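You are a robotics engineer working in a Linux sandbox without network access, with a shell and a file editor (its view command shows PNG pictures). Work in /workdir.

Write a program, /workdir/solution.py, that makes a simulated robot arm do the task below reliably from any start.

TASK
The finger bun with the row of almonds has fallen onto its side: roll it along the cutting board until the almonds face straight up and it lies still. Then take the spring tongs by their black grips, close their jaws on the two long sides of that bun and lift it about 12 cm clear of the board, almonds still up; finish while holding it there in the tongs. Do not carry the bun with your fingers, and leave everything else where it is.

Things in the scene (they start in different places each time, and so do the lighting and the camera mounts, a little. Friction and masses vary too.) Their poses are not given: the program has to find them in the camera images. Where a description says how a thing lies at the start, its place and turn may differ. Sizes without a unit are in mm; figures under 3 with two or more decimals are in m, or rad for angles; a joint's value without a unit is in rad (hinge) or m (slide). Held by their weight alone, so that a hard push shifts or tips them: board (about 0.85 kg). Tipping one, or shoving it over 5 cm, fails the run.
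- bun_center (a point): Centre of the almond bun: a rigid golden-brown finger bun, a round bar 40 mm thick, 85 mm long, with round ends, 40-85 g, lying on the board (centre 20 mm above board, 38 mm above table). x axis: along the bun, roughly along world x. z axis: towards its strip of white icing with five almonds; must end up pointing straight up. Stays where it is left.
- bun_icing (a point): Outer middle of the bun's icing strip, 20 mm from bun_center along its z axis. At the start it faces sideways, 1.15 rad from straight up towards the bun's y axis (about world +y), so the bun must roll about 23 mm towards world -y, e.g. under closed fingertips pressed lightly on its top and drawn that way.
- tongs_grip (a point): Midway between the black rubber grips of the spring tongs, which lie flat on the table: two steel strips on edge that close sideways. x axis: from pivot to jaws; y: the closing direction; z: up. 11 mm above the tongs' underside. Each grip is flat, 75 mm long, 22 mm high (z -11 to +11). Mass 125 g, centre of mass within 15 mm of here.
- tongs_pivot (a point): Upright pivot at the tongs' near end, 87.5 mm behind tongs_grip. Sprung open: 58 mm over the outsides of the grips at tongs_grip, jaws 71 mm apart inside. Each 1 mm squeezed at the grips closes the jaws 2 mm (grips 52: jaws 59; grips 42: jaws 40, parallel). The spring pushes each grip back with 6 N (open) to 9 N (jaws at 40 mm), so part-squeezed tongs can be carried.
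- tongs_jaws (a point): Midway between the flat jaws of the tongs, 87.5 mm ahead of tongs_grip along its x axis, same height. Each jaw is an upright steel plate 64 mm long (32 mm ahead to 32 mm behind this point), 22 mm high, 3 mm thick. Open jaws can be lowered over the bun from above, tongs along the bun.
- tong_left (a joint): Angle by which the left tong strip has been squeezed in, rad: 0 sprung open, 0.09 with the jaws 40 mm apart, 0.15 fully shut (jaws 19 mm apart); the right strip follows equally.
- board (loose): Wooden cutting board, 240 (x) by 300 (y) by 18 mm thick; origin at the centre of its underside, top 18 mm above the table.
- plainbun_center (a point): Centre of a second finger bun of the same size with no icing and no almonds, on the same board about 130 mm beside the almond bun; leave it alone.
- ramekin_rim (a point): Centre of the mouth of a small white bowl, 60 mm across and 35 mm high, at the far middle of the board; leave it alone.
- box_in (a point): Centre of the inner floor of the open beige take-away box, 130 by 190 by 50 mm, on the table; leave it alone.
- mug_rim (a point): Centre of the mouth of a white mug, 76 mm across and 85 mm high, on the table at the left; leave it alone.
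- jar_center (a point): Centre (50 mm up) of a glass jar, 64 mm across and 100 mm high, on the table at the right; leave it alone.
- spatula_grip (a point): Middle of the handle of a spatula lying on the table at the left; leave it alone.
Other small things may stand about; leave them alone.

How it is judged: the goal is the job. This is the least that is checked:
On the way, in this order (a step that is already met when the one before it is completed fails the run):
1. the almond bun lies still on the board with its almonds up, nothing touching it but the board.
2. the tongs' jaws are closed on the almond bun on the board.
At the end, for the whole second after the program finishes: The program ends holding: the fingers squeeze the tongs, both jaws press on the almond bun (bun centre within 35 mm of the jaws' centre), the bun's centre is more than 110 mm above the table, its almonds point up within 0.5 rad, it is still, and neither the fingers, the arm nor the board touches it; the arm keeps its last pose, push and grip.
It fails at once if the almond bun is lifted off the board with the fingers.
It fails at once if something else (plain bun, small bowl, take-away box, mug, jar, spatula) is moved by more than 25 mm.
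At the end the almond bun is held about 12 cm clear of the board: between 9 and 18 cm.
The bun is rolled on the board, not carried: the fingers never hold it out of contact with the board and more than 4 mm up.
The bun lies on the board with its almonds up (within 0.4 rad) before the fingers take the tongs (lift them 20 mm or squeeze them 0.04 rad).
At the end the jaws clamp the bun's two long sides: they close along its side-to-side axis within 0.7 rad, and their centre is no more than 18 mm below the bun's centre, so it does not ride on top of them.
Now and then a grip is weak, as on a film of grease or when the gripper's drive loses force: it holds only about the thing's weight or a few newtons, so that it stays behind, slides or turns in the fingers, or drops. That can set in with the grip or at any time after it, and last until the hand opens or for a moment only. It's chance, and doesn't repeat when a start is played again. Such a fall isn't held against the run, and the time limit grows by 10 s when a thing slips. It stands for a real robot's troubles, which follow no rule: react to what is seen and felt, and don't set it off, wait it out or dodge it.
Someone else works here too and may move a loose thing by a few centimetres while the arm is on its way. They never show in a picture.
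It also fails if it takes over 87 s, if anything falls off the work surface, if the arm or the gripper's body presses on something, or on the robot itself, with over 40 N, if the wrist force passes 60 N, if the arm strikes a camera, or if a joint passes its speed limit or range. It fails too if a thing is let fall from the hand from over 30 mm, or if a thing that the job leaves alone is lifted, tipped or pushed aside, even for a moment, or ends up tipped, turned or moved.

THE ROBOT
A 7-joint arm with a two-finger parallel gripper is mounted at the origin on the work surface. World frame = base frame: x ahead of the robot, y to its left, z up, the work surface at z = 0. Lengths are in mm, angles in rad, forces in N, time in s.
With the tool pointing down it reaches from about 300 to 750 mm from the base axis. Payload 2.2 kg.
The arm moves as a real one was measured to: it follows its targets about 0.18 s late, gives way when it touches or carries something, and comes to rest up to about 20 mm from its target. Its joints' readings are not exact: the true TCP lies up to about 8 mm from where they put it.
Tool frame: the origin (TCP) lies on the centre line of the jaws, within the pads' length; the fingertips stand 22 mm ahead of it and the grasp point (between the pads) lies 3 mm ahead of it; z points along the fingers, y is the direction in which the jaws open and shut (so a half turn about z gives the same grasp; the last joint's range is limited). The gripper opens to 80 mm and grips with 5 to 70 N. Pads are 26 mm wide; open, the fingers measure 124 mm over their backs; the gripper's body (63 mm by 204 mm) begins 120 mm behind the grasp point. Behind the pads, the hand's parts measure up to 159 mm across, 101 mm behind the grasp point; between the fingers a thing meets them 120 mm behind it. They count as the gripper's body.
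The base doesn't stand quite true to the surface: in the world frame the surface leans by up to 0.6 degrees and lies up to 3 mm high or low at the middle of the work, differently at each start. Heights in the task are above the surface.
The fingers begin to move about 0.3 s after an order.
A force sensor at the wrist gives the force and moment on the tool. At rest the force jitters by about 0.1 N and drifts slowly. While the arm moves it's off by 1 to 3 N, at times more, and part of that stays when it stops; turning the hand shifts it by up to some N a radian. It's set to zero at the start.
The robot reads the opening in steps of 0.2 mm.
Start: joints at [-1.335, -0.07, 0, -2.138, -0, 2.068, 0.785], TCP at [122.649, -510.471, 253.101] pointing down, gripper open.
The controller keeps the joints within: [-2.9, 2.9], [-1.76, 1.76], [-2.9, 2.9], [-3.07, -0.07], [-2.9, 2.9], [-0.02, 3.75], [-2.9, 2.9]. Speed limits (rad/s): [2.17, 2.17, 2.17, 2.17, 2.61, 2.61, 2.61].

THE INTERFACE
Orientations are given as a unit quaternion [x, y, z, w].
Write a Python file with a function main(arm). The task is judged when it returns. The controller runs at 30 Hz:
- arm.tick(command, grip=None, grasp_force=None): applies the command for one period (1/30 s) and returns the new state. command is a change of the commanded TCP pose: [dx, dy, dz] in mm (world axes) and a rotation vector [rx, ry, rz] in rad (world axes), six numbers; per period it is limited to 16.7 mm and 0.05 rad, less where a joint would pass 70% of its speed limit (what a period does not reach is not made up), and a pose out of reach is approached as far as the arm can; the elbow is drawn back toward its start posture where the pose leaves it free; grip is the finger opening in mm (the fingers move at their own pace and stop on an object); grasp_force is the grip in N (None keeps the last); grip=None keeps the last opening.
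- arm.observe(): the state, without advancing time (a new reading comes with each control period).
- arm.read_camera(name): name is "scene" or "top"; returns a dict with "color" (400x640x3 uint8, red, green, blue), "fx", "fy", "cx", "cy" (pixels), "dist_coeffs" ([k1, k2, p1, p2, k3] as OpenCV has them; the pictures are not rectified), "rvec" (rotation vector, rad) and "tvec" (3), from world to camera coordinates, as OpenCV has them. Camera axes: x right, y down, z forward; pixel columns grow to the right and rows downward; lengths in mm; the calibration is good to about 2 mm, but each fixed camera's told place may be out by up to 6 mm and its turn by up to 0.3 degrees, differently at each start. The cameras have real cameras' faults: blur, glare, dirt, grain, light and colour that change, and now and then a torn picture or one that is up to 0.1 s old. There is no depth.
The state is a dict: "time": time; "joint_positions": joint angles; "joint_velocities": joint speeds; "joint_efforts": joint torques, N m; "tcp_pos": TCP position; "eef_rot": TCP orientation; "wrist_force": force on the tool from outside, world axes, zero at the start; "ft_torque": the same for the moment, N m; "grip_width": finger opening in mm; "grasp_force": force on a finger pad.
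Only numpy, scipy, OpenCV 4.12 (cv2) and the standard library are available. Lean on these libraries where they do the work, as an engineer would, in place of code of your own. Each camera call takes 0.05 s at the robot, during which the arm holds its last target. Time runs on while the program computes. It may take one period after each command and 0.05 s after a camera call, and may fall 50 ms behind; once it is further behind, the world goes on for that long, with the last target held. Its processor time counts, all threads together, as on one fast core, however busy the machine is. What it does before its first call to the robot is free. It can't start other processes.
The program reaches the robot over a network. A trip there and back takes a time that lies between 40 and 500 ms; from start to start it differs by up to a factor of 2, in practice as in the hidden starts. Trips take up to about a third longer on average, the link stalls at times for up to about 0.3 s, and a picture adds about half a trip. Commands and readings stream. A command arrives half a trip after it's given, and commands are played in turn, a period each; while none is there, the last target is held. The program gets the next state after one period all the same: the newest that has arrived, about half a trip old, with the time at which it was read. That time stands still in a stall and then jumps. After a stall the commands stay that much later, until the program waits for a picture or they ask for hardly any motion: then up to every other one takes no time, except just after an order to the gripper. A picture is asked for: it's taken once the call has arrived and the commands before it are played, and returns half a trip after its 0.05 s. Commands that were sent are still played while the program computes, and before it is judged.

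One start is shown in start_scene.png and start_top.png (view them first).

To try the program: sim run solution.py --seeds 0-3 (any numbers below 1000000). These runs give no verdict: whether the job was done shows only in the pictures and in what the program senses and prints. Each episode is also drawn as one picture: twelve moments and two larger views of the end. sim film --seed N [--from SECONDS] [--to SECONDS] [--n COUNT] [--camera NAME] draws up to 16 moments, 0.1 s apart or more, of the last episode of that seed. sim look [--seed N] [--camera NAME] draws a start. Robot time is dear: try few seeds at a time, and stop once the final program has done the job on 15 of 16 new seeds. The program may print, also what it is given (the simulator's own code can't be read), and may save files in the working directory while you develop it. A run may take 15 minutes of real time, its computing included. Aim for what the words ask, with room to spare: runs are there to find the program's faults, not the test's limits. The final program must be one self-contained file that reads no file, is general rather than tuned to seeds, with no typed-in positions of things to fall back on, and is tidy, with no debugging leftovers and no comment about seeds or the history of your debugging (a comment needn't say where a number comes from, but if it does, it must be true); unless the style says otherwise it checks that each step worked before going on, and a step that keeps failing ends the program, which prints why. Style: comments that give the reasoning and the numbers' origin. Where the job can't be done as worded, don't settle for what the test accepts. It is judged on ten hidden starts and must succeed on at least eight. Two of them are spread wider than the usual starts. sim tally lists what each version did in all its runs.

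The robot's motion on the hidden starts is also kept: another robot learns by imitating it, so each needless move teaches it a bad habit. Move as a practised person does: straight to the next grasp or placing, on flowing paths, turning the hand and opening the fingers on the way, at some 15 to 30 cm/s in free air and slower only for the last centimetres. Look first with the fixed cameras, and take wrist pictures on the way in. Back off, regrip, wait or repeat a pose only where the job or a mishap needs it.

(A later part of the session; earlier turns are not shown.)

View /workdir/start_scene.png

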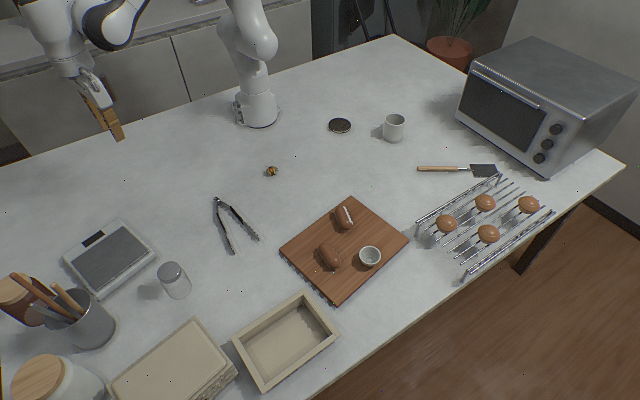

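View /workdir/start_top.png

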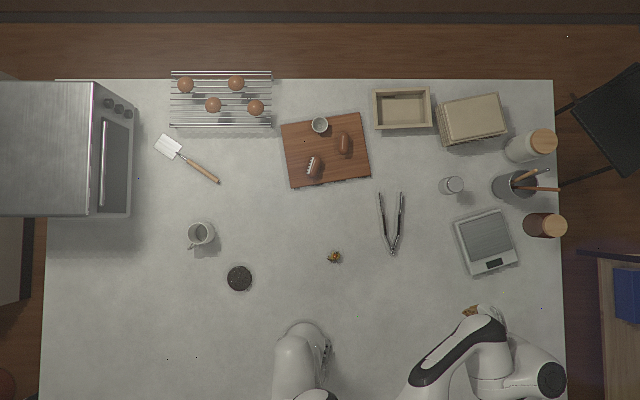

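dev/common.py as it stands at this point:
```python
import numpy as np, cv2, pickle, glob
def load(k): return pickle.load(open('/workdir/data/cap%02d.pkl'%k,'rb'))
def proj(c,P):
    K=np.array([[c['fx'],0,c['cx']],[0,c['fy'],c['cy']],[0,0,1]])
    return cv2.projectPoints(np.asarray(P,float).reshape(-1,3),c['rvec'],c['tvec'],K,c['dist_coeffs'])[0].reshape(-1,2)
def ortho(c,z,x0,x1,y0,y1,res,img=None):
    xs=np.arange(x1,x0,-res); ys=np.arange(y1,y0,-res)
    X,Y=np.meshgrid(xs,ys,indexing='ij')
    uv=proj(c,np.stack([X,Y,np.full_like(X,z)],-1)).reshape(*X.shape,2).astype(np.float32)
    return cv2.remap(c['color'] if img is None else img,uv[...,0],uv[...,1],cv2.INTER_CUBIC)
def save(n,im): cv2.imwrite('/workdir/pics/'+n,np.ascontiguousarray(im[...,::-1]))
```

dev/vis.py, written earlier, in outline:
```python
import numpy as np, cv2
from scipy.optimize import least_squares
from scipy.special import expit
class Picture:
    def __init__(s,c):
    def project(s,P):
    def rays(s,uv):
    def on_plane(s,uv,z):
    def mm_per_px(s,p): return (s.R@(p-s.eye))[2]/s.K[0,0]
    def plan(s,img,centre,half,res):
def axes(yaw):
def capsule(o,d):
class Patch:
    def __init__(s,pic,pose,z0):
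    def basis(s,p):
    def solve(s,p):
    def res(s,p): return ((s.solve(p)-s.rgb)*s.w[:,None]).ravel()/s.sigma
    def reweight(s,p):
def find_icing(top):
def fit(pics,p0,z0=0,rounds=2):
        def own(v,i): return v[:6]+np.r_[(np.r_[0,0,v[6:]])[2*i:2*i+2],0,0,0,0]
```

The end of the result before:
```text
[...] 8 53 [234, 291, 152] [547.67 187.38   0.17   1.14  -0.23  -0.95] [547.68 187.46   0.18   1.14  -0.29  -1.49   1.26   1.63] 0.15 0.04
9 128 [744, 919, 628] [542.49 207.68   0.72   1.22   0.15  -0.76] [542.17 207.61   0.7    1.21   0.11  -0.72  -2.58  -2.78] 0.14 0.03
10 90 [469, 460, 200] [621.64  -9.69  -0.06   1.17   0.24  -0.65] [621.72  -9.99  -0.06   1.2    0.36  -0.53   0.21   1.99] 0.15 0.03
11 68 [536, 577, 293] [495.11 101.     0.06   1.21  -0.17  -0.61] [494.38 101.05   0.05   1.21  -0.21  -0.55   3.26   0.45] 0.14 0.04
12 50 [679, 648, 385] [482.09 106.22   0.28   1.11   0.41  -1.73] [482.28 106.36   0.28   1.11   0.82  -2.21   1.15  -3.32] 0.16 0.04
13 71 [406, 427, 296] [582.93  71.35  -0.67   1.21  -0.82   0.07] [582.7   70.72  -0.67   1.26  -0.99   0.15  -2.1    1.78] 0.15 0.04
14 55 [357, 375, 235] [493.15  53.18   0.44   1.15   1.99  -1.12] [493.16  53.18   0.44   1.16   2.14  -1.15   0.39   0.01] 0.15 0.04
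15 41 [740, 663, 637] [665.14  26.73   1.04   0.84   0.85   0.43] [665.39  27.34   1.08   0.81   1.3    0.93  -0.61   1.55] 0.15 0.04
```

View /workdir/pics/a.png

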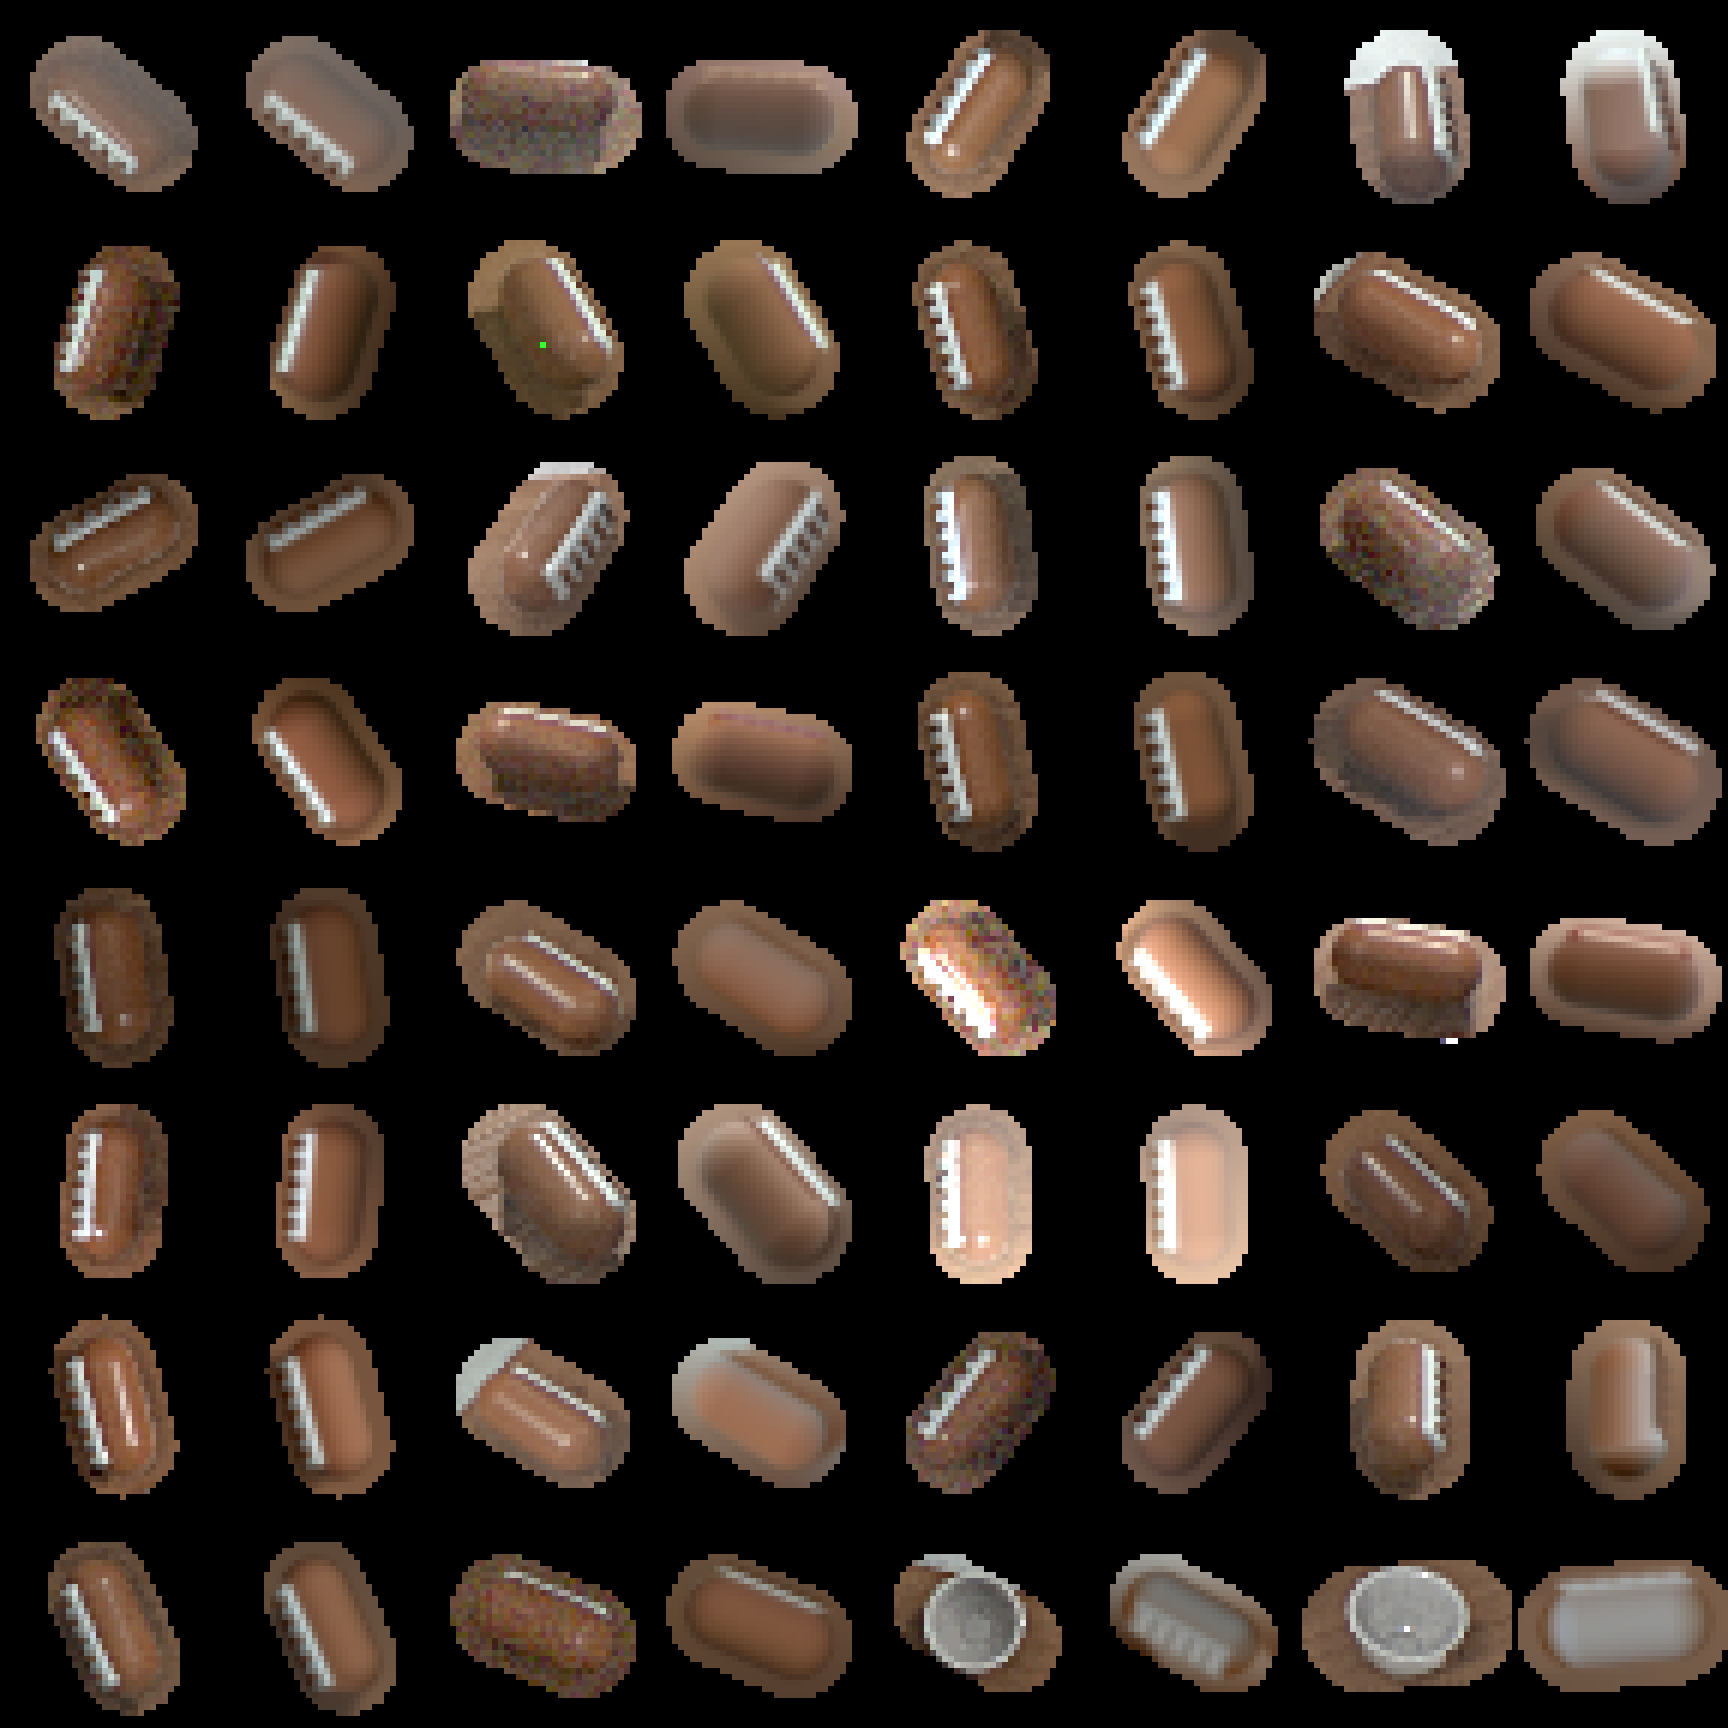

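```bash
cd /workdir/dev; cat > t2.py <<'E'
from common import *
from vis import *
import vis
from scipy.optimize import minimize
from scipy.spatial.transform import Rotation as R
np.set_printoptions(precision=2,suppress=True,linewidth=200)
log,pics=pickle.load(open('../data/probe.pkl','rb'))
def draw(polys,org,size,k=6):
    im=np.zeros((size*k,size*k),np.uint8)
    for p in polys:
        cv2.fillConvexPoly(im,cv2.convexHull(np.round(((p-org+.5)*k-.5)*16).astype(np.int32)),255,cv2.LINE_AA,4)
    return cv2.GaussianBlur(cv2.resize(im,(size,size),interpolation=cv2.INTER_AREA)/255.,(0,0),.6)
D=[]
for a,b,s in pics[:7]:
    P=Picture(a); org=np.round(P.project(s['tcp_pos'])).astype(int)-35
    c=P.rgb[org[1]:org[1]+70,org[0]:org[0]+70]; sat=(c[...,0]-c[...,2])/(c[...,0]+c[...,2]+10)
    g=c.mean(2); f=np.clip(np.maximum(sat/.25,(np.median(g)*.7-g)/30),0,1)
    Rm=R.from_quat(s['eef_rot'])
    m=draw([P.project(s['tcp_pos']+Rm.apply([[x,y,z] for x in(-22,22) for y in (-75,75) for z in (-25,35)]))],org,70)*(1-draw([P.project(s['tcp_pos']+Rm.apply([[x,y,z] for x in(-35,35) for y in (-108,108) for z in (-112,-150)]))],org,70))
    D.append((P,org,f,m,s,Rm))
def model(v,d):
    P,org,f,m,s,Rm=d; w=s['grip_width']/2
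    return draw([P.project(s['tcp_pos']+v[:3]+Rm.apply([[x*hx,sg*(w+y),z] for z,hx,t in ((22,v[3],v[4]),(-16,v[5],v[6]),(-55,v[5],v[7])) for x in (-1,1) for y in (0,t)])) for sg in (-1,1)],org,70)
o=least_squares(lambda v:np.r_[np.concatenate([((model(v-20,d)-d[2])*d[3]).ravel() for d in D]),(v[2]-20)*.1],20+np.array([0,3,0,11,2,13,15,30.]),diff_step=.02)
v=o.x-20;print(v)
save('a.png',cv2.resize(np.hstack([np.stack([d[2],model(v,d),d[3]*.5],-1) for d in D])*255,None,fx=4,fy=4,interpolation=cv2.INTER_NEAREST).astype(np.uint8))
# icing geometry
fits=pickle.load(open('../data/fits.pkl','rb')); keys=list(G)
ps=[(Picture(load(k)['top'][0]),fits[k][0].copy()) for k in range(15)]+[(Picture(load(k)['scene'][0]),fits[k][1].copy()) for k in (2,3,4,7,10)]
for it in range(4):
    Q=[]
    for pic,p in ps:
        p[3]=1.15; q=Patch(pic,p,0); q.reweight(p)
        p[[0,1,2,4,5]]=least_squares(lambda v:np.r_[q.res(np.insert(v,3,1.15)),v[3:]],p[[0,1,2,4,5]],x_scale=[1,1,.03,.1,.1],max_nfev=8).x; q.reweight(p);Q.append((q,p))
    def f(v):
        G.update(zip(keys,v)); return np.concatenate([q.res(p+np.r_[axes(p[2])[:2,1]*v[-1],0,0,0,0]) for q,p in Q])
    o=least_squares(f,[G[k] for k in keys]+[0],max_nfev=10); f(o.x); print({k:round(float(x),2) for k,x in G.items()},o.cost)
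E
OMP_NUM_THREADS=1 python3 t2.py
```

View /workdir/pics/a.png

```text
[-0.39  7.24  2.12 11.84  2.89 11.78 21.65 34.91]
{'L': 31.69, 'w': 10.55, 'h': 21.16, 'pitch': 11.98, 'aw': 7.23, 'ah': 22.08, 'slant': 1578.19, 'blur': 0.29, 'al': 3.02} 5319.515000849933
{'L': 31.58, 'w': 10.52, 'h': 21.12, 'pitch': 11.97, 'aw': 6.91, 'ah': 22.12, 'slant': -31578.84, 'blur': 0.26, 'al': 2.94} 5442.956597052923
{'L': 31.53, 'w': 10.51, 'h': 21.09, 'pitch': 11.97, 'aw': 6.75, 'ah': 22.15, 'slant': -568419.74, 'blur': 0.25, 'al': 2.85} 5479.288614774186
{'L': 31.5, 'w': 10.49, 'h': 21.08, 'pitch': 11.98, 'aw': 6.68, 'ah': 22.18, 'slant': 4547357.91, 'blur': 0.24, 'al': 2.77} 5478.913201836591
```

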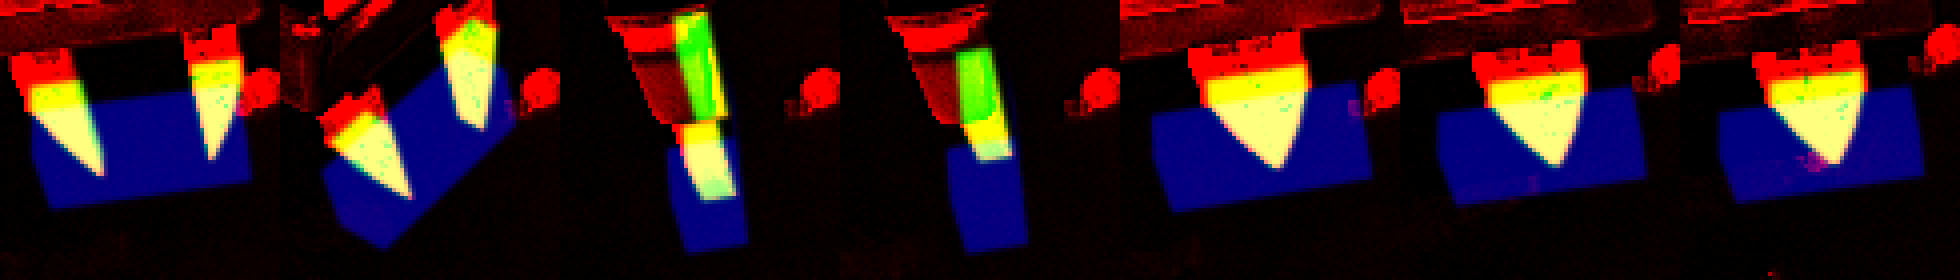

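```bash
cd /workdir; cat > dev/part_vision.py <<'E'
import cv2
import numpy as np
from scipy.optimize import least_squares
from scipy.spatial.transform import Rotation
from scipy.special import expit

# ---- Sizes given in the task (mm) ----
BOARD_TOP = 18.0
BUN_R = 20.0
BUN_HALF = 22.5            # half the straight part: 85 / 2 - BUN_R
BUN_Z = BOARD_TOP + BUN_R
BOWL_R, BOWL_H = 30.0, 35.0
TONGS_HALF_HEIGHT = 11.0
GRIP_TO_JAWS = 87.5        # the pivot lies as far behind the grips
TONGS_OPEN = 0.09          # rad between an open strip and the centre line
FINGERTIP = 22.0           # ahead of the TCP

# ---- Sizes fitted to camera pictures (mm) ----
ICING_HALF_LENGTH, ICING_HALF_WIDTH, ICING_TOP = 31.5, 10.5, 21.1
ALMOND_PITCH, ALMOND_HALF_LENGTH, ALMOND_HALF_HEIGHT, ALMOND_Z = 12.0, 6.7, 2.8, 22.2
FINGER_HALF_WIDTH = 12.0
FINGER_PROFILE = ((22, 3), (-16, 21.5), (-55, 35))   # (tool z, thickness): a wedge

UP = np.array([0.0, 0.0, 1.0])


def axes(yaw, pitch=0.0):
    """Frame whose x axis heads along `yaw` and dips by `pitch`."""
    cy, sy, cp, sp = np.cos(yaw), np.sin(yaw), np.cos(pitch), np.sin(pitch)
    return np.array([[cy * cp, -sy, cy * sp], [sy * cp, cy, sy * sp], [-sp, 0.0, cp]])


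def box(xs, ys, zs):
    return np.array([[x, y, z] for x in xs for y in ys for z in zs], float)


# =============================== Pictures ===============================

class Picture:
    """One frame with its camera model. `shift` corrects the camera's told place."""

    def __init__(self, frame, shift=0.0):
        self.rgb = frame["color"].astype(np.float32)
        self.K = np.array([[frame["fx"], 0, frame["cx"]], [0, frame["fy"], frame["cy"]], [0, 0, 1]])
        self.dist = np.array(frame["dist_coeffs"], float)
        self.R = cv2.Rodrigues(np.array(frame["rvec"], float))[0]
        self.eye = -self.R.T @ np.array(frame["tvec"], float) + shift

    def project(self, points):
        local = (np.asarray(points, float) - self.eye) @ self.R.T
        uv = cv2.projectPoints(local.reshape(-1, 3), np.zeros(3), np.zeros(3), self.K, self.dist)[0]
        return uv.reshape(local.shape[:-1] + (2,))

    def rays(self, uv):
        xy = cv2.undistortPoints(np.asarray(uv, float).reshape(-1, 1, 2), self.K, self.dist)
        d = np.c_[xy[:, 0], np.ones(len(xy))] @ self.R
        return (d / np.linalg.norm(d, axis=1, keepdims=True)).reshape(np.shape(uv)[:-1] + (3,))

    def on_plane(self, uv, z):
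        d = self.rays(uv)
        return self.eye + d * (z - self.eye[2]) / d[..., 2:]

    def mm_per_pixel(self, point):
        return (self.R @ (point - self.eye))[2] / self.K[0, 0]

    def draw(self, solids, pixel, half):
        """Soft silhouette of convex solids, in the square of `half` pixels around `pixel`."""
        size, fine = 2 * half + 1, 4
        canvas = np.zeros((size * fine, size * fine), np.uint8)
        for corners in solids:
            uv = (self.project(corners) - pixel + half + 0.5) * fine - 0.5
            cv2.fillConvexPoly(canvas, cv2.convexHull(np.int32(np.round(uv * 16))), 255, shift=4)
        cover = cv2.resize(canvas, (size, size), interpolation=cv2.INTER_AREA)
        return cv2.GaussianBlur(cover.astype(np.float32) / 255, (0, 0), 0.6)

    def clear_of(self, solids):
        """1 where the view is not blocked by the solids, with a margin of two pixels."""
        mask = np.ones(self.rgb.shape[:2], np.uint8)
        for corners in solids:
            cv2.fillConvexPoly(mask, cv2.convexHull(np.int32(np.round(self.project(corners)))), 0)
        return cv2.erode(mask, disc(2)).astype(np.float32)


def disc(radius):
    return cv2.getStructuringElement(cv2.MORPH_ELLIPSE, (2 * radius + 1,) * 2)


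def crop(image, pixel, half):
    return cv2.getRectSubPix(image, (2 * half + 1,) * 2, (float(pixel[0]), float(pixel[1])))


def slide(image, template):
    return cv2.matchTemplate(image, template, cv2.TM_CCORR)


def vertex(values, i):
    """Index `i` of a maximum, refined by the parabola through its neighbours."""
    if not 0 < i < len(values) - 1:
        return float(i)
    a, b, c = values[i - 1:i + 2]
    return i + float(np.clip(0.5 * (a - c) / min(a - 2 * b + c, -1e-9), -0.5, 0.5))


def peak(scores):
    """Best score of a square map and its offset (u, v) from the map's middle."""
    v, u = np.unravel_index(scores.argmax(), scores.shape)
    return scores[v, u], np.array([vertex(scores[v], u), vertex(scores[:, u], v)]) - len(scores) // 2


def chroma(rgb):
    """Colour without brightness, so that shade counts little; the 20 tames grain in the dark."""
    return (rgb + 20 / 3) / (rgb.sum(-1, keepdims=True) + 20)


def brownness(pic):
    """Red over blue, relative to the grey table that fills most of either picture."""
    c = chroma(cv2.GaussianBlur(pic.rgb, (0, 0), 1.0))
    brown = c[..., 0] - c[..., 2]
    return brown - np.median(brown[120:300:4, 160:480:4])


# =============================== The hand in the picture ===============================

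def hand_solids(state):
    """(fingers, hand body) as convex solids, where the joint readings put them."""
    turn, gap = Rotation.from_quat(state["eef_rot"]), state["grip_width"] / 2
    fingers = [np.vstack([box((-FINGER_HALF_WIDTH, FINGER_HALF_WIDTH), (side * gap, side * (gap + t)), (z,))
                          for z, t in FINGER_PROFILE + ((-100, 35),)]) for side in (-1, 1)]
    body = box((-35, 35), (-106, 106), (-112, -260))
    return [state["tcp_pos"] + turn.apply(f) for f in fingers], state["tcp_pos"] + turn.apply(body)


def find_fingers(pic, empty, state, blockers=()):
    """How far the camera must be shifted for the fingers to appear where the joints put them.

    `empty` is the same view without the hand. Each pixel is placed between that background's
    colour and the fingers' ochre, and the fingers' silhouette is slid over the result.
    Returns (match quality 0..1, shift in mm).
    """
    half, reach = 30, 8                     # pixels; 8 is about 20 mm
    tcp = state["tcp_pos"]
    fingers, body = hand_solids(state)
    pixel = np.round(pic.project(tcp))
    shape = pic.draw(fingers, pixel, half)
    lower = pic.draw([tcp + Rotation.from_quat(state["eef_rot"]).apply(
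        box((-25, 25), (-85, 85), (-30, 40)))], pixel, half)
    window = cv2.dilate(shape, disc(4)) * lower * crop(pic.clear_of([body, *blockers]), pixel, half)
    now, then = (chroma(cv2.GaussianBlur(crop(p.rgb, pixel, half + reach), (0, 0), 0.6)) for p in (pic, empty))
    then = then + np.median((now - then).reshape(-1, 3), axis=0)        # the light's colour drifts
    core = shape * window > 0.9
    if core.sum() < 20:
        return 0.0, np.zeros(3)
    offset = np.zeros(2)
    for _ in range(3):
        ochre = np.median(crop(now, half + reach + offset, half)[core], axis=0)
        contrast = ochre - then
        share = np.clip(((now - then) * contrast).sum(-1) / ((contrast ** 2).sum(-1) + 1e-4), 0, 1)
        score, offset = peak(slide(np.float32(2 * share - 1), (2 * shape - 1) * window))
    return score / (np.abs(2 * shape - 1) * window).sum(), -pic.mm_per_pixel(tcp) * offset @ pic.R[:2]


# =============================== The tongs in the picture ===============================

def tongs_solids(grip, yaw, pitch=0.0, spread=TONGS_OPEN):
    """(black grips, steel parts) as convex solids; `spread` is each strip's angle from parallel."""
    heights = (-TONGS_HALF_HEIGHT, TONGS_HALF_HEIGHT)
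    # Parts of the left strip when parallel, measured from the pivot.
    parts = [box((50, 125), (15, 21), heights),
             np.vstack([box((0,), (0, 3), heights), box((50,), (17, 20), heights)]),
             box((125, 207), (20, 23), heights)]
    frame = axes(yaw, pitch)
    placed = [grip + ((part @ axes(spread).T) * [1, side, 1] - [GRIP_TO_JAWS, 0, 0]) @ frame.T
              for part in parts for side in (1, -1)]
    return placed[:2], placed[2:]


def darkness(pic):
    """Thin dark things. Squaring favours the black grips over shadows."""
    grey = pic.rgb.mean(-1)
    around = cv2.morphologyEx(cv2.GaussianBlur(grey, (0, 0), 1.2), cv2.MORPH_CLOSE, np.ones((15, 15)))
    return np.clip(1 - grey / (around + 1), 0, 1) ** 2


def match_tongs(pic, dark, clear, grip, yaw, reach, pitch=0.0, spread=TONGS_OPEN):
    """Map of the normalised match with the tongs, for shifts of up to `reach` pixels."""
    pixel, half = np.round(pic.project(grip)), int(135 / pic.mm_per_pixel(grip))
    black, steel = (pic.draw(s, pixel, half) for s in tongs_solids(grip, yaw, pitch, spread))
    template = np.maximum(black, 0.3 * steel) ** 2 + 0.1 * steel
    window = cv2.dilate(np.float32(black + steel > 0.2), disc(4))
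    seen = crop(clear, pixel, half + reach)
    image = crop(dark, pixel, half + reach) * seen
    # The floors keep blank table and mostly hidden places from scoring.
    energy = slide(image ** 2, window) + 0.0005 * window.sum()
    shown = np.maximum(slide(seen, template ** 2), 0.5 * (template ** 2).sum())
    return slide(image, template) / np.sqrt(energy * shown)


def fit_tongs(pic, grip, yaws, reach_mm, blockers=(), dark=None):
    """Best of `yaws` within `reach_mm` of `grip`: (score, grip, yaw)."""
    dark = darkness(pic) if dark is None else dark
    clear, reach = pic.clear_of(blockers), int(reach_mm / pic.mm_per_pixel(grip))
    found = [peak(match_tongs(pic, dark, clear, grip, yaw, reach)) for yaw in yaws]
    scores = [score for score, _ in found]
    best = int(np.argmax(scores))
    yaw = np.interp(vertex(scores, best), range(len(yaws)), yaws)
    return scores[best], pic.on_plane(pic.project(grip) + found[best][1], grip[2]), yaw


def track_tongs(pic, grip, yaw, blockers=(), reach_mm=60, turn=0.6):
    """Coarse, then fine search around a known pose."""
    dark = darkness(pic)
    _, grip, yaw = fit_tongs(pic, grip, yaw + np.arange(-turn, turn + 0.01, 0.1), reach_mm, blockers, dark)
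    return fit_tongs(pic, grip, yaw + np.arange(-0.09, 0.1, 0.03), 12, blockers, dark)


def find_tongs(top, blockers=()):
    """Search all the arm can reach ahead of it, then settle which end has the jaws."""
    _, grip, yaw = fit_tongs(top, np.array([500.0, 0.0, TONGS_HALF_HEIGHT]), np.arange(0, 2 * np.pi, 0.12),
                             560, blockers, darkness(top) * reachable(top))
    return max((track_tongs(top, grip, yaw + flip, blockers, 25, 0.1) for flip in (0, np.pi)),
               key=lambda found: found[0])


def reachable(top):
    """Mask of the table ahead of the robot out to its reach (750 mm) and half the tongs beyond."""
    angles = np.linspace(-1.2, 1.2, 25)
    ring = [(r * np.cos(a), r * np.sin(a), 0) for r, way in ((200, 1), (870, -1)) for a in angles[::way]]
    return cv2.fillPoly(np.zeros(top.rgb.shape[:2], np.float32), [np.int32(top.project(ring))], 1)


# =============================== The buns in the picture ===============================

def pass_by(origins, directions):
    """For lines in the bun's frame: their offset from its core line, and the x where they pass."""
    d = directions
    t = -(origins[..., 1] * d[..., 1] + origins[..., 2] * d[..., 2]) / (d[..., 1] ** 2 + d[..., 2] ** 2)
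    x = origins[..., 0] + t * d[..., 0]
    r = origins - np.outer(np.clip(x, -BUN_HALF, BUN_HALF), [1, 0, 0])
    return r - (r * d).sum(-1, keepdims=True) * d, x


class BunView:
    """The pixels around a bun in one picture, and a rendering to compare them with.

    The crust has almost the board's colour, so no threshold finds it. The patch is instead
    explained as a sum of layers (board, shadow, shaded crust, icing, almonds) whose shapes follow
    from the pose and whose colours are solved for, which makes the fit independent of the light.
    A pose is (x, y, yaw, roll, light x, light y): roll leans the almonds towards the bun's y axis,
    and the last two give the direction of the lamp that casts the shadow.
    """

    def __init__(self, pic, usable, pose, z):
        self.pic, self.z = pic, z
        centre = np.r_[pose[:2], z]
        self.pixel = np.round(pic.project(centre)).astype(int)
        self.half = int(58 / pic.mm_per_pixel(centre))
        self.blur = 0.27 * pic.mm_per_pixel(centre)
        steps = np.arange(-self.half, self.half + 1)
        uv = np.stack(np.meshgrid(steps, steps), -1).reshape(-1, 2)
        rays, frame = pic.rays(uv + self.pixel), axes(pose[2])
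        self.near = np.linalg.norm(pass_by((pic.eye - centre) @ frame, rays @ frame)[0], axis=1) < BUN_R + 11
        self.rays, self.ramp = rays[self.near], uv[self.near] / self.half
        self.ground = pic.on_plane(uv[self.near] + self.pixel, z - BUN_R)
        self.rgb = crop(pic.rgb, self.pixel, self.half).reshape(-1, 3)[self.near]
        self.usable = crop(usable, self.pixel, self.half).ravel()[self.near]
        self.weight, self.noise = self.usable, 1.0

    def layers(self, pose):
        x, y, yaw, roll, *light = pose
        centre, frame, blur = np.array([x, y, self.z]), axes(yaw), self.blur
        eye, d = (self.pic.eye - centre) @ frame, self.rays @ frame
        offset, passing = pass_by(eye, d)
        miss = np.linalg.norm(offset, axis=1)
        crust = expit((BUN_R - miss) / blur)
        normal = offset / np.maximum(miss, BUN_R)[:, None]
        normal -= d * np.sqrt(1.02 - (normal ** 2).sum(1, keepdims=True))
        lamp = np.r_[light, 1.0] @ frame / np.hypot(1, np.hypot(*light))
        shadow = expit((BUN_R - np.linalg.norm(pass_by((self.ground - centre) @ frame, lamp)[0], axis=1)) / 2)

        # The icing is a flat bar: in the bun's cross-section it spans the rays between its corners.
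        steep = np.hypot(d[:, 1], d[:, 2])
        across = (eye[2] * d[:, 1] - eye[1] * d[:, 2]) / steep
        away = roll - np.arctan2(eye[1], eye[2])            # how far it is turned from the camera
        c, s = np.cos(away), np.sin(away)
        foot = np.sqrt(BUN_R ** 2 - ICING_HALF_WIDTH ** 2)
        cy, cz = ICING_HALF_WIDTH * np.array([-1, 1, -1, 1]), np.array([ICING_TOP, ICING_TOP, foot, foot])
        corners = cy * c + cz * s
        corners = np.where(cz * c > cy * s, corners, np.sign(s) * np.maximum(np.abs(corners), BUN_R))
        depth = np.clip((ICING_TOP - across * s) / max(c, 0.2), 0,
                        np.sqrt(np.maximum(ICING_TOP ** 2 + ICING_HALF_WIDTH ** 2 - across ** 2, 0)))
        span = expit((ICING_HALF_LENGTH - np.abs(passing - depth * d[:, 0] / steep)) * steep / blur)
        icing = span * (expit((corners.max() - across) / blur) - expit((corners.min() - across) / blur))

        # The almonds are a band on it that is dark at regular steps.
        aside, wide = across - ALMOND_Z * s, np.hypot(ALMOND_HALF_LENGTH * c, ALMOND_HALF_HEIGHT * s)
        band = span * (expit((wide - aside) / blur) - expit((-wide - aside) / blur))
        band *= 1 - crust * expit(-10 * c - 1)
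        phase = 2 * np.pi * (passing - (ALMOND_Z - aside * s) * c * d[:, 0] / steep) / ALMOND_PITCH

        board, crust = (1 - crust) * (1 - icing), crust * (1 - icing)
        return np.column_stack([board, board * shadow, board[:, None] * self.ramp,
                                crust, crust[:, None] * normal, crust * np.maximum(normal @ lamp, 0),
                                icing, band, band * np.cos(phase), band * np.sin(phase)])

    def render(self, pose):
        layers = self.layers(pose)
        weighted = layers * self.weight[:, None] ** 2
        self.colours = np.linalg.solve(weighted.T @ layers + 0.01 * np.eye(layers.shape[1]), weighted.T @ self.rgb)
        return layers @ self.colours

    def residuals(self, pose):
        return ((self.render(pose) - self.rgb) * self.weight[:, None]).ravel() / self.noise

    def reweight(self, pose):
        """Discount what the model lacks: glints, dirt, stray shadows."""
        error = np.linalg.norm(self.render(pose) - self.rgb, axis=1)
        self.noise = np.median(error[self.usable > 0]) + 0.5
        self.weight = self.usable / np.hypot(1, error / (2 * self.noise))

    def square(self, values):
        """Per-pixel values laid back into the square patch."""
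        image = np.zeros((len(self.near),) + values.shape[1:], np.float32)
        image[self.near] = values
        return image.reshape((2 * self.half + 1,) * 2 + values.shape[1:])


def board_pixels(pic, blockers=()):
    """Mask without the blockers and without grey areas wider than the icing (table, bowl, arm)."""
    brown = brownness(pic)
    grey = cv2.morphologyEx(np.uint8(brown < 0.05), cv2.MORPH_OPEN, disc(6))
    return pic.clear_of(blockers) * (1 - cv2.dilate(grey, disc(1)))


def fit_bun(views, pose, z):
    """Refine a pose in [(picture, usable mask, (x, y))...]. Each camera keeps its own (x, y), as
    their told places disagree; yaw, roll and light are shared. Returns a pose for each."""
    v = np.r_[pose[2:], np.ravel([xy for _, _, xy in views])]

    def poses(v):
        return [np.r_[xy, v[:4]] for xy in v[4:].reshape(-1, 2)]

    for _ in range(2):
        patches = [BunView(pic, usable, p, z) for (pic, usable, _), p in zip(views, poses(v))]
        for patch, p in zip(patches, poses(v)):
            patch.reweight(p)
        v = least_squares(lambda v: np.concatenate([q.residuals(p) for q, p in zip(patches, poses(v))] + [v[2:4]]),
                          v, x_scale=[0.03, 0.05, 0.1, 0.1] + [1] * (len(v) - 4), max_nfev=8, ftol=1e-3).x
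    return poses(v)


# Typical layer colours, in BunView's order, for searches that precede a fit.
TYPICAL = np.array([[110, 72, 50], [-35, -22, -14], [0, 0, 0], [0, 0, 0], [75, 42, 27], [0, 0, 0], [0, 0, 0],
                    [0, 0, 0], [45, 25, 14], [190, 190, 190], [-60, -60, -60], [-40, -40, -40], [0, 0, 0]], float)


def search_bun(pic, usable, poses, z, reach_mm, allowed=None):
    """Slide a rendering of each pose over the picture: (best correlation, pose moved there)."""
    best = (-1.0, None)
    centre = np.r_[poses[0][:2], z]
    reach = int(reach_mm / pic.mm_per_pixel(centre))
    for pose in poses:
        view = BunView(pic, usable, pose, z)
        window = view.square(np.ones(len(view.rays)))
        template = view.square(view.layers(pose) @ TYPICAL[:, 2])      # blue: icing against brown
        seen = crop(usable, view.pixel, view.half + reach)
        image = crop(pic.rgb, view.pixel, view.half + reach)[..., 2] * seen
        count = slide(seen, window) + 1
        sum_t, sum_i = slide(seen, template), slide(image, window)
        spread_t = np.maximum(slide(seen, template ** 2) - sum_t ** 2 / count, 0.5 * template[window > 0].var() * window.sum())
        spread_i = np.maximum(slide(image ** 2, window) - sum_i ** 2 / count, 1)
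        score, offset = peak((slide(image, template) - sum_t * sum_i / count) / np.sqrt(spread_t * spread_i))
        if score > best[0]:
            best = (score, np.r_[pic.on_plane(pic.project(centre) + offset, z)[:2], pose[2:]])
    return best


def find_board(top):
    """Mask of the board: the brown region nearest to its size (240 x 300) within reach."""
    brown = cv2.morphologyEx(np.uint8((brownness(top) > 0.05) * reachable(top)), cv2.MORPH_OPEN, disc(2))
    outlines = cv2.findContours(brown, cv2.RETR_EXTERNAL, cv2.CHAIN_APPROX_SIMPLE)[0]
    size = 240 * 300 / top.mm_per_pixel(np.array([500.0, 0.0, BOARD_TOP])) ** 2
    outline = min(outlines, key=lambda o: abs(cv2.contourArea(o) - size))
    corners = cv2.boxPoints(cv2.minAreaRect(outline))
    return cv2.fillConvexPoly(np.zeros(brown.shape, np.float32), np.int32(np.round(corners)), 1), top.on_plane(corners, BOARD_TOP)


def find_bun(top, board, corners):
    usable = board_pixels(top) * board
    centre = corners.mean(0)
    score, pose = search_bun(top, usable, [np.r_[centre[:2], yaw, roll, 0, 0] for yaw in np.arange(-np.pi / 2, np.pi / 2, 0.2) for roll in (-1.1, 0, 1.1)], BUN_Z, 170)
    view = BunView(top, usable, pose, BUN_Z)
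    pose = min((np.r_[pose[:4], lx, ly] for lx in (-0.7, 0, 0.7) for ly in (-0.7, 0, 0.7)), key=lambda p: (view.residuals(p) ** 2).sum())
    return score, fit_bun([(top, usable, pose[:2])], pose, BUN_Z)[0]
E
cd dev; cat > t3.py <<'E'
from common import *
from part_vision import *
import time
np.set_printoptions(precision=2,suppress=True,linewidth=200)
for k in range(16):
    d=load(k); top=Picture(d['top'][0]); sc=Picture(d['scene'][0])
    t=time.time(); s,g,y=find_tongs(top); t1=time.time(); s2,g2,y2=track_tongs(sc,g,y); t2=time.time()
    b,c=find_board(top); sb,p=find_bun(top,b,c); t3=time.time()
    u=board_pixels(sc); s3,p2=search_bun(sc,u,[p+[0,0,a,0,0,0] for a in np.arange(-.45,.5,.15)],BUN_Z,55); p3=fit_bun([(sc,u,p2[:2])],p2,BUN_Z)[0]; t4=time.time()
    print(k,'T %.2f'%s,g[:2],'%.2f | %.2f'%(y,s2),(g2-g)[:2],'%.3f'%(y2-y),'B',np.linalg.norm(np.diff(c[:3],axis=0),axis=1).round(),'%.2f'%sb,p[:4],'%.2f'%s3,(p2-p)[:3],(p3-p)[:4],np.diff([t,t1,t2,t3,t4]))
log,pics=pickle.load(open('../data/probe.pkl','rb'))
for a,b,s in pics: print(find_fingers(Picture(a),Picture(load(2)['scene'][0]),s))
E
OMP_NUM_THREADS=1 python3 t3.py
```

```text
0 T 0.81 [ 458.91 -268.95] 3.10 | 0.84 [-14.23   0.51] 0.009 B [301. 241.] 0.84 [517.11 112.36   0.86   1.16] 0.68 [-20.74   0.72  -0.  ] [-17.22   7.04   0.01  -0.09] [0.27 0.05 0.14 0.07]
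1 T 0.86 [ 524.45 -246.3 ] 2.21 | 0.90 [ 7.43 -7.96] 0.001 B [242. 304.] 0.86 [524.82  79.27  -0.57   1.14] 0.71 [ 14.73 -16.01  -0.  ] [  8.68 -11.9   -0.02   0.04] [0.25 0.06 0.11 0.06]
2 T 0.87 [ 542.81 -346.48] 6.14 | 0.82 [-6.37  3.27] -0.006 B [242. 306.] 0.81 [610.97 108.94  -0.26   1.25] 0.81 [-3.45  2.98 -0.  ] [-5.03  3.53 -0.   -0.  ] [0.26 0.06 0.11 0.06]
3 T 0.79 [ 484.68 -295.65] 1.96 | 0.90 [3.81 4.96] -0.009 B [304. 246.] 0.87 [572.78  43.5    0.3    1.19] 0.84 [ 6.93  2.47 -0.  ] [3.58 1.77 0.01 0.01] [0.25 0.06 0.1  0.06]
4 T 0.87 [ 499.74 -349.36] 2.84 | 0.84 [ 1.92 -0.93] 0.010 B [242. 302.] 0.67 [510.72 -47.09  -1.07   1.18] 0.59 [-7.91  3.59  0.  ] [-7.3   1.    0.02  0.09] [0.25 0.06 0.1  0.06]
5 T 0.85 [ 490.86 -360.26] 1.29 | 0.92 [ 4.67 -4.67] 0.007 B [301. 238.] 0.86 [555.33  65.62   0.15   1.18] 0.76 [-1.55 -2.75 -0.  ] [ 0.58 -1.8  -0.03  0.  ] [0.25 0.06 0.14 0.05]
6 T 0.87 [ 580.79 -367.48] 4.50 | 0.94 [1.93 3.13] 0.002 B [306. 243.] 0.85 [445.97 200.48   0.62   1.12] 0.77 [ 4.98  7.07 -0.  ] [1.02 7.18 0.01 0.56] [0.24 0.06 0.13 0.06]
7 T 0.83 [ 452.52 -328.65] 2.40 | 0.89 [-4.43  6.01] -0.004 B [242. 303.] 0.84 [539.84 -71.21   0.25   1.19] 0.80 [-4.52  6.58 -0.  ] [-3.72  6.65 -0.    0.04] [0.25 0.06 0.13 0.06]
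8 T 0.84 [ 443.71 -251.9 ] 4.91 | 0.92 [10.12  0.84] 0.017 B [424. 242.] 0.81 [548.06 187.43   0.19   1.1 ] 0.74 [ 14.61 -28.64  -0.  ] [ 15.   -27.48  -0.02  -0.21] [0.25 0.05 0.14 0.05]
9 T 0.86 [ 565.27 -411.23] 1.06 | 0.92 [-8.99  0.29] -0.011 B [305. 241.] 0.79 [523.05 231.5    0.66  -1.13] 0.63 [-19.76  11.79  -0.15] [-12.9    1.82  -0.06   0.41] [0.25 0.06 0.09 0.06]
10 T 0.87 [ 503.41 -321.54] 3.52 | 0.90 [3.76 4.38] -0.001 B [242. 302.] 0.86 [622.21 -10.02  -0.06   1.16] 0.67 [ 5.68  5.6  -0.  ] [ 4.87  5.86 -0.01  0.01] [0.26 0.06 0.11 0.06]
11 T 0.85 [ 548.73 -251.81] 3.36 | 0.91 [ 1.82 -4.22] -0.001 B [301. 239.] 0.80 [494.64 101.14   0.04   1.15] 0.68 [ 11.04 -25.61  -0.  ] [  9.69 -24.82  -0.01  -0.14] [0.26 0.06 0.1  0.06]
12 T 0.89 [ 569.39 -286.12] 1.34 | 0.92 [ 4.85 -5.34] -0.010 B [304. 242.] 0.82 [526.37 355.85   0.4    1.15] 0.72 [ 49.82 -21.56  -0.  ] [ 39.08 -29.43  -0.     0.37] [0.27 0.06 0.14 0.07]
13 T 0.88 [ 444.43 -377.01] 5.79 | 0.87 [-6.07 -0.73] 0.004 B [241. 303.] 0.81 [582.94  71.14  -0.66   1.17] 0.83 [-0.6  -8.76 -0.  ] [-3.03 -6.36 -0.01  0.05] [0.26 0.06 0.11 0.06]
14 T 0.79 [ 519.45 -326.03] 0.73 | 0.91 [2.03 0.33] -0.007 B [302. 241.] 0.74 [493.4   52.93   0.44   1.13] 0.62 [-0.1  -0.81 -0.  ] [ 0.54  0.29  0.01 -0.01] [0.27 0.06 0.15 0.06]
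15 T 0.85 [ 545.88 -299.52] 0.02 | 0.88 [ 4.6  -5.31] -0.009 B [242. 303.] 0.69 [590.93 160.41  -0.06   1.09] 0.71 [ 3.4  -3.25 -0.  ] [ 4.39 -3.59 -0.    0.04] [0.28 0.06 0.11 0.06]
(np.float32(0.8355026), array([-0.61, -7.75, -3.33]))
(np.float32(0.8878946), array([-0.04, -7.73, -3.72]))
(np.float32(0.8389517), array([ 1.6 , -7.92, -4.99]))
(np.float32(0.9222957), array([-0.47, -7.72, -3.4 ]))
(np.float32(0.87340677), array([-0.49, -7.52, -3.29]))
(np.float32(0.8650085), array([-0.21, -8.93, -4.18]))
(np.float32(0.8494121), array([-0.72, -8.6 , -3.66]))
(np.float32(0.8599574), array([ 4.42, -2.36, -4.31]))
```

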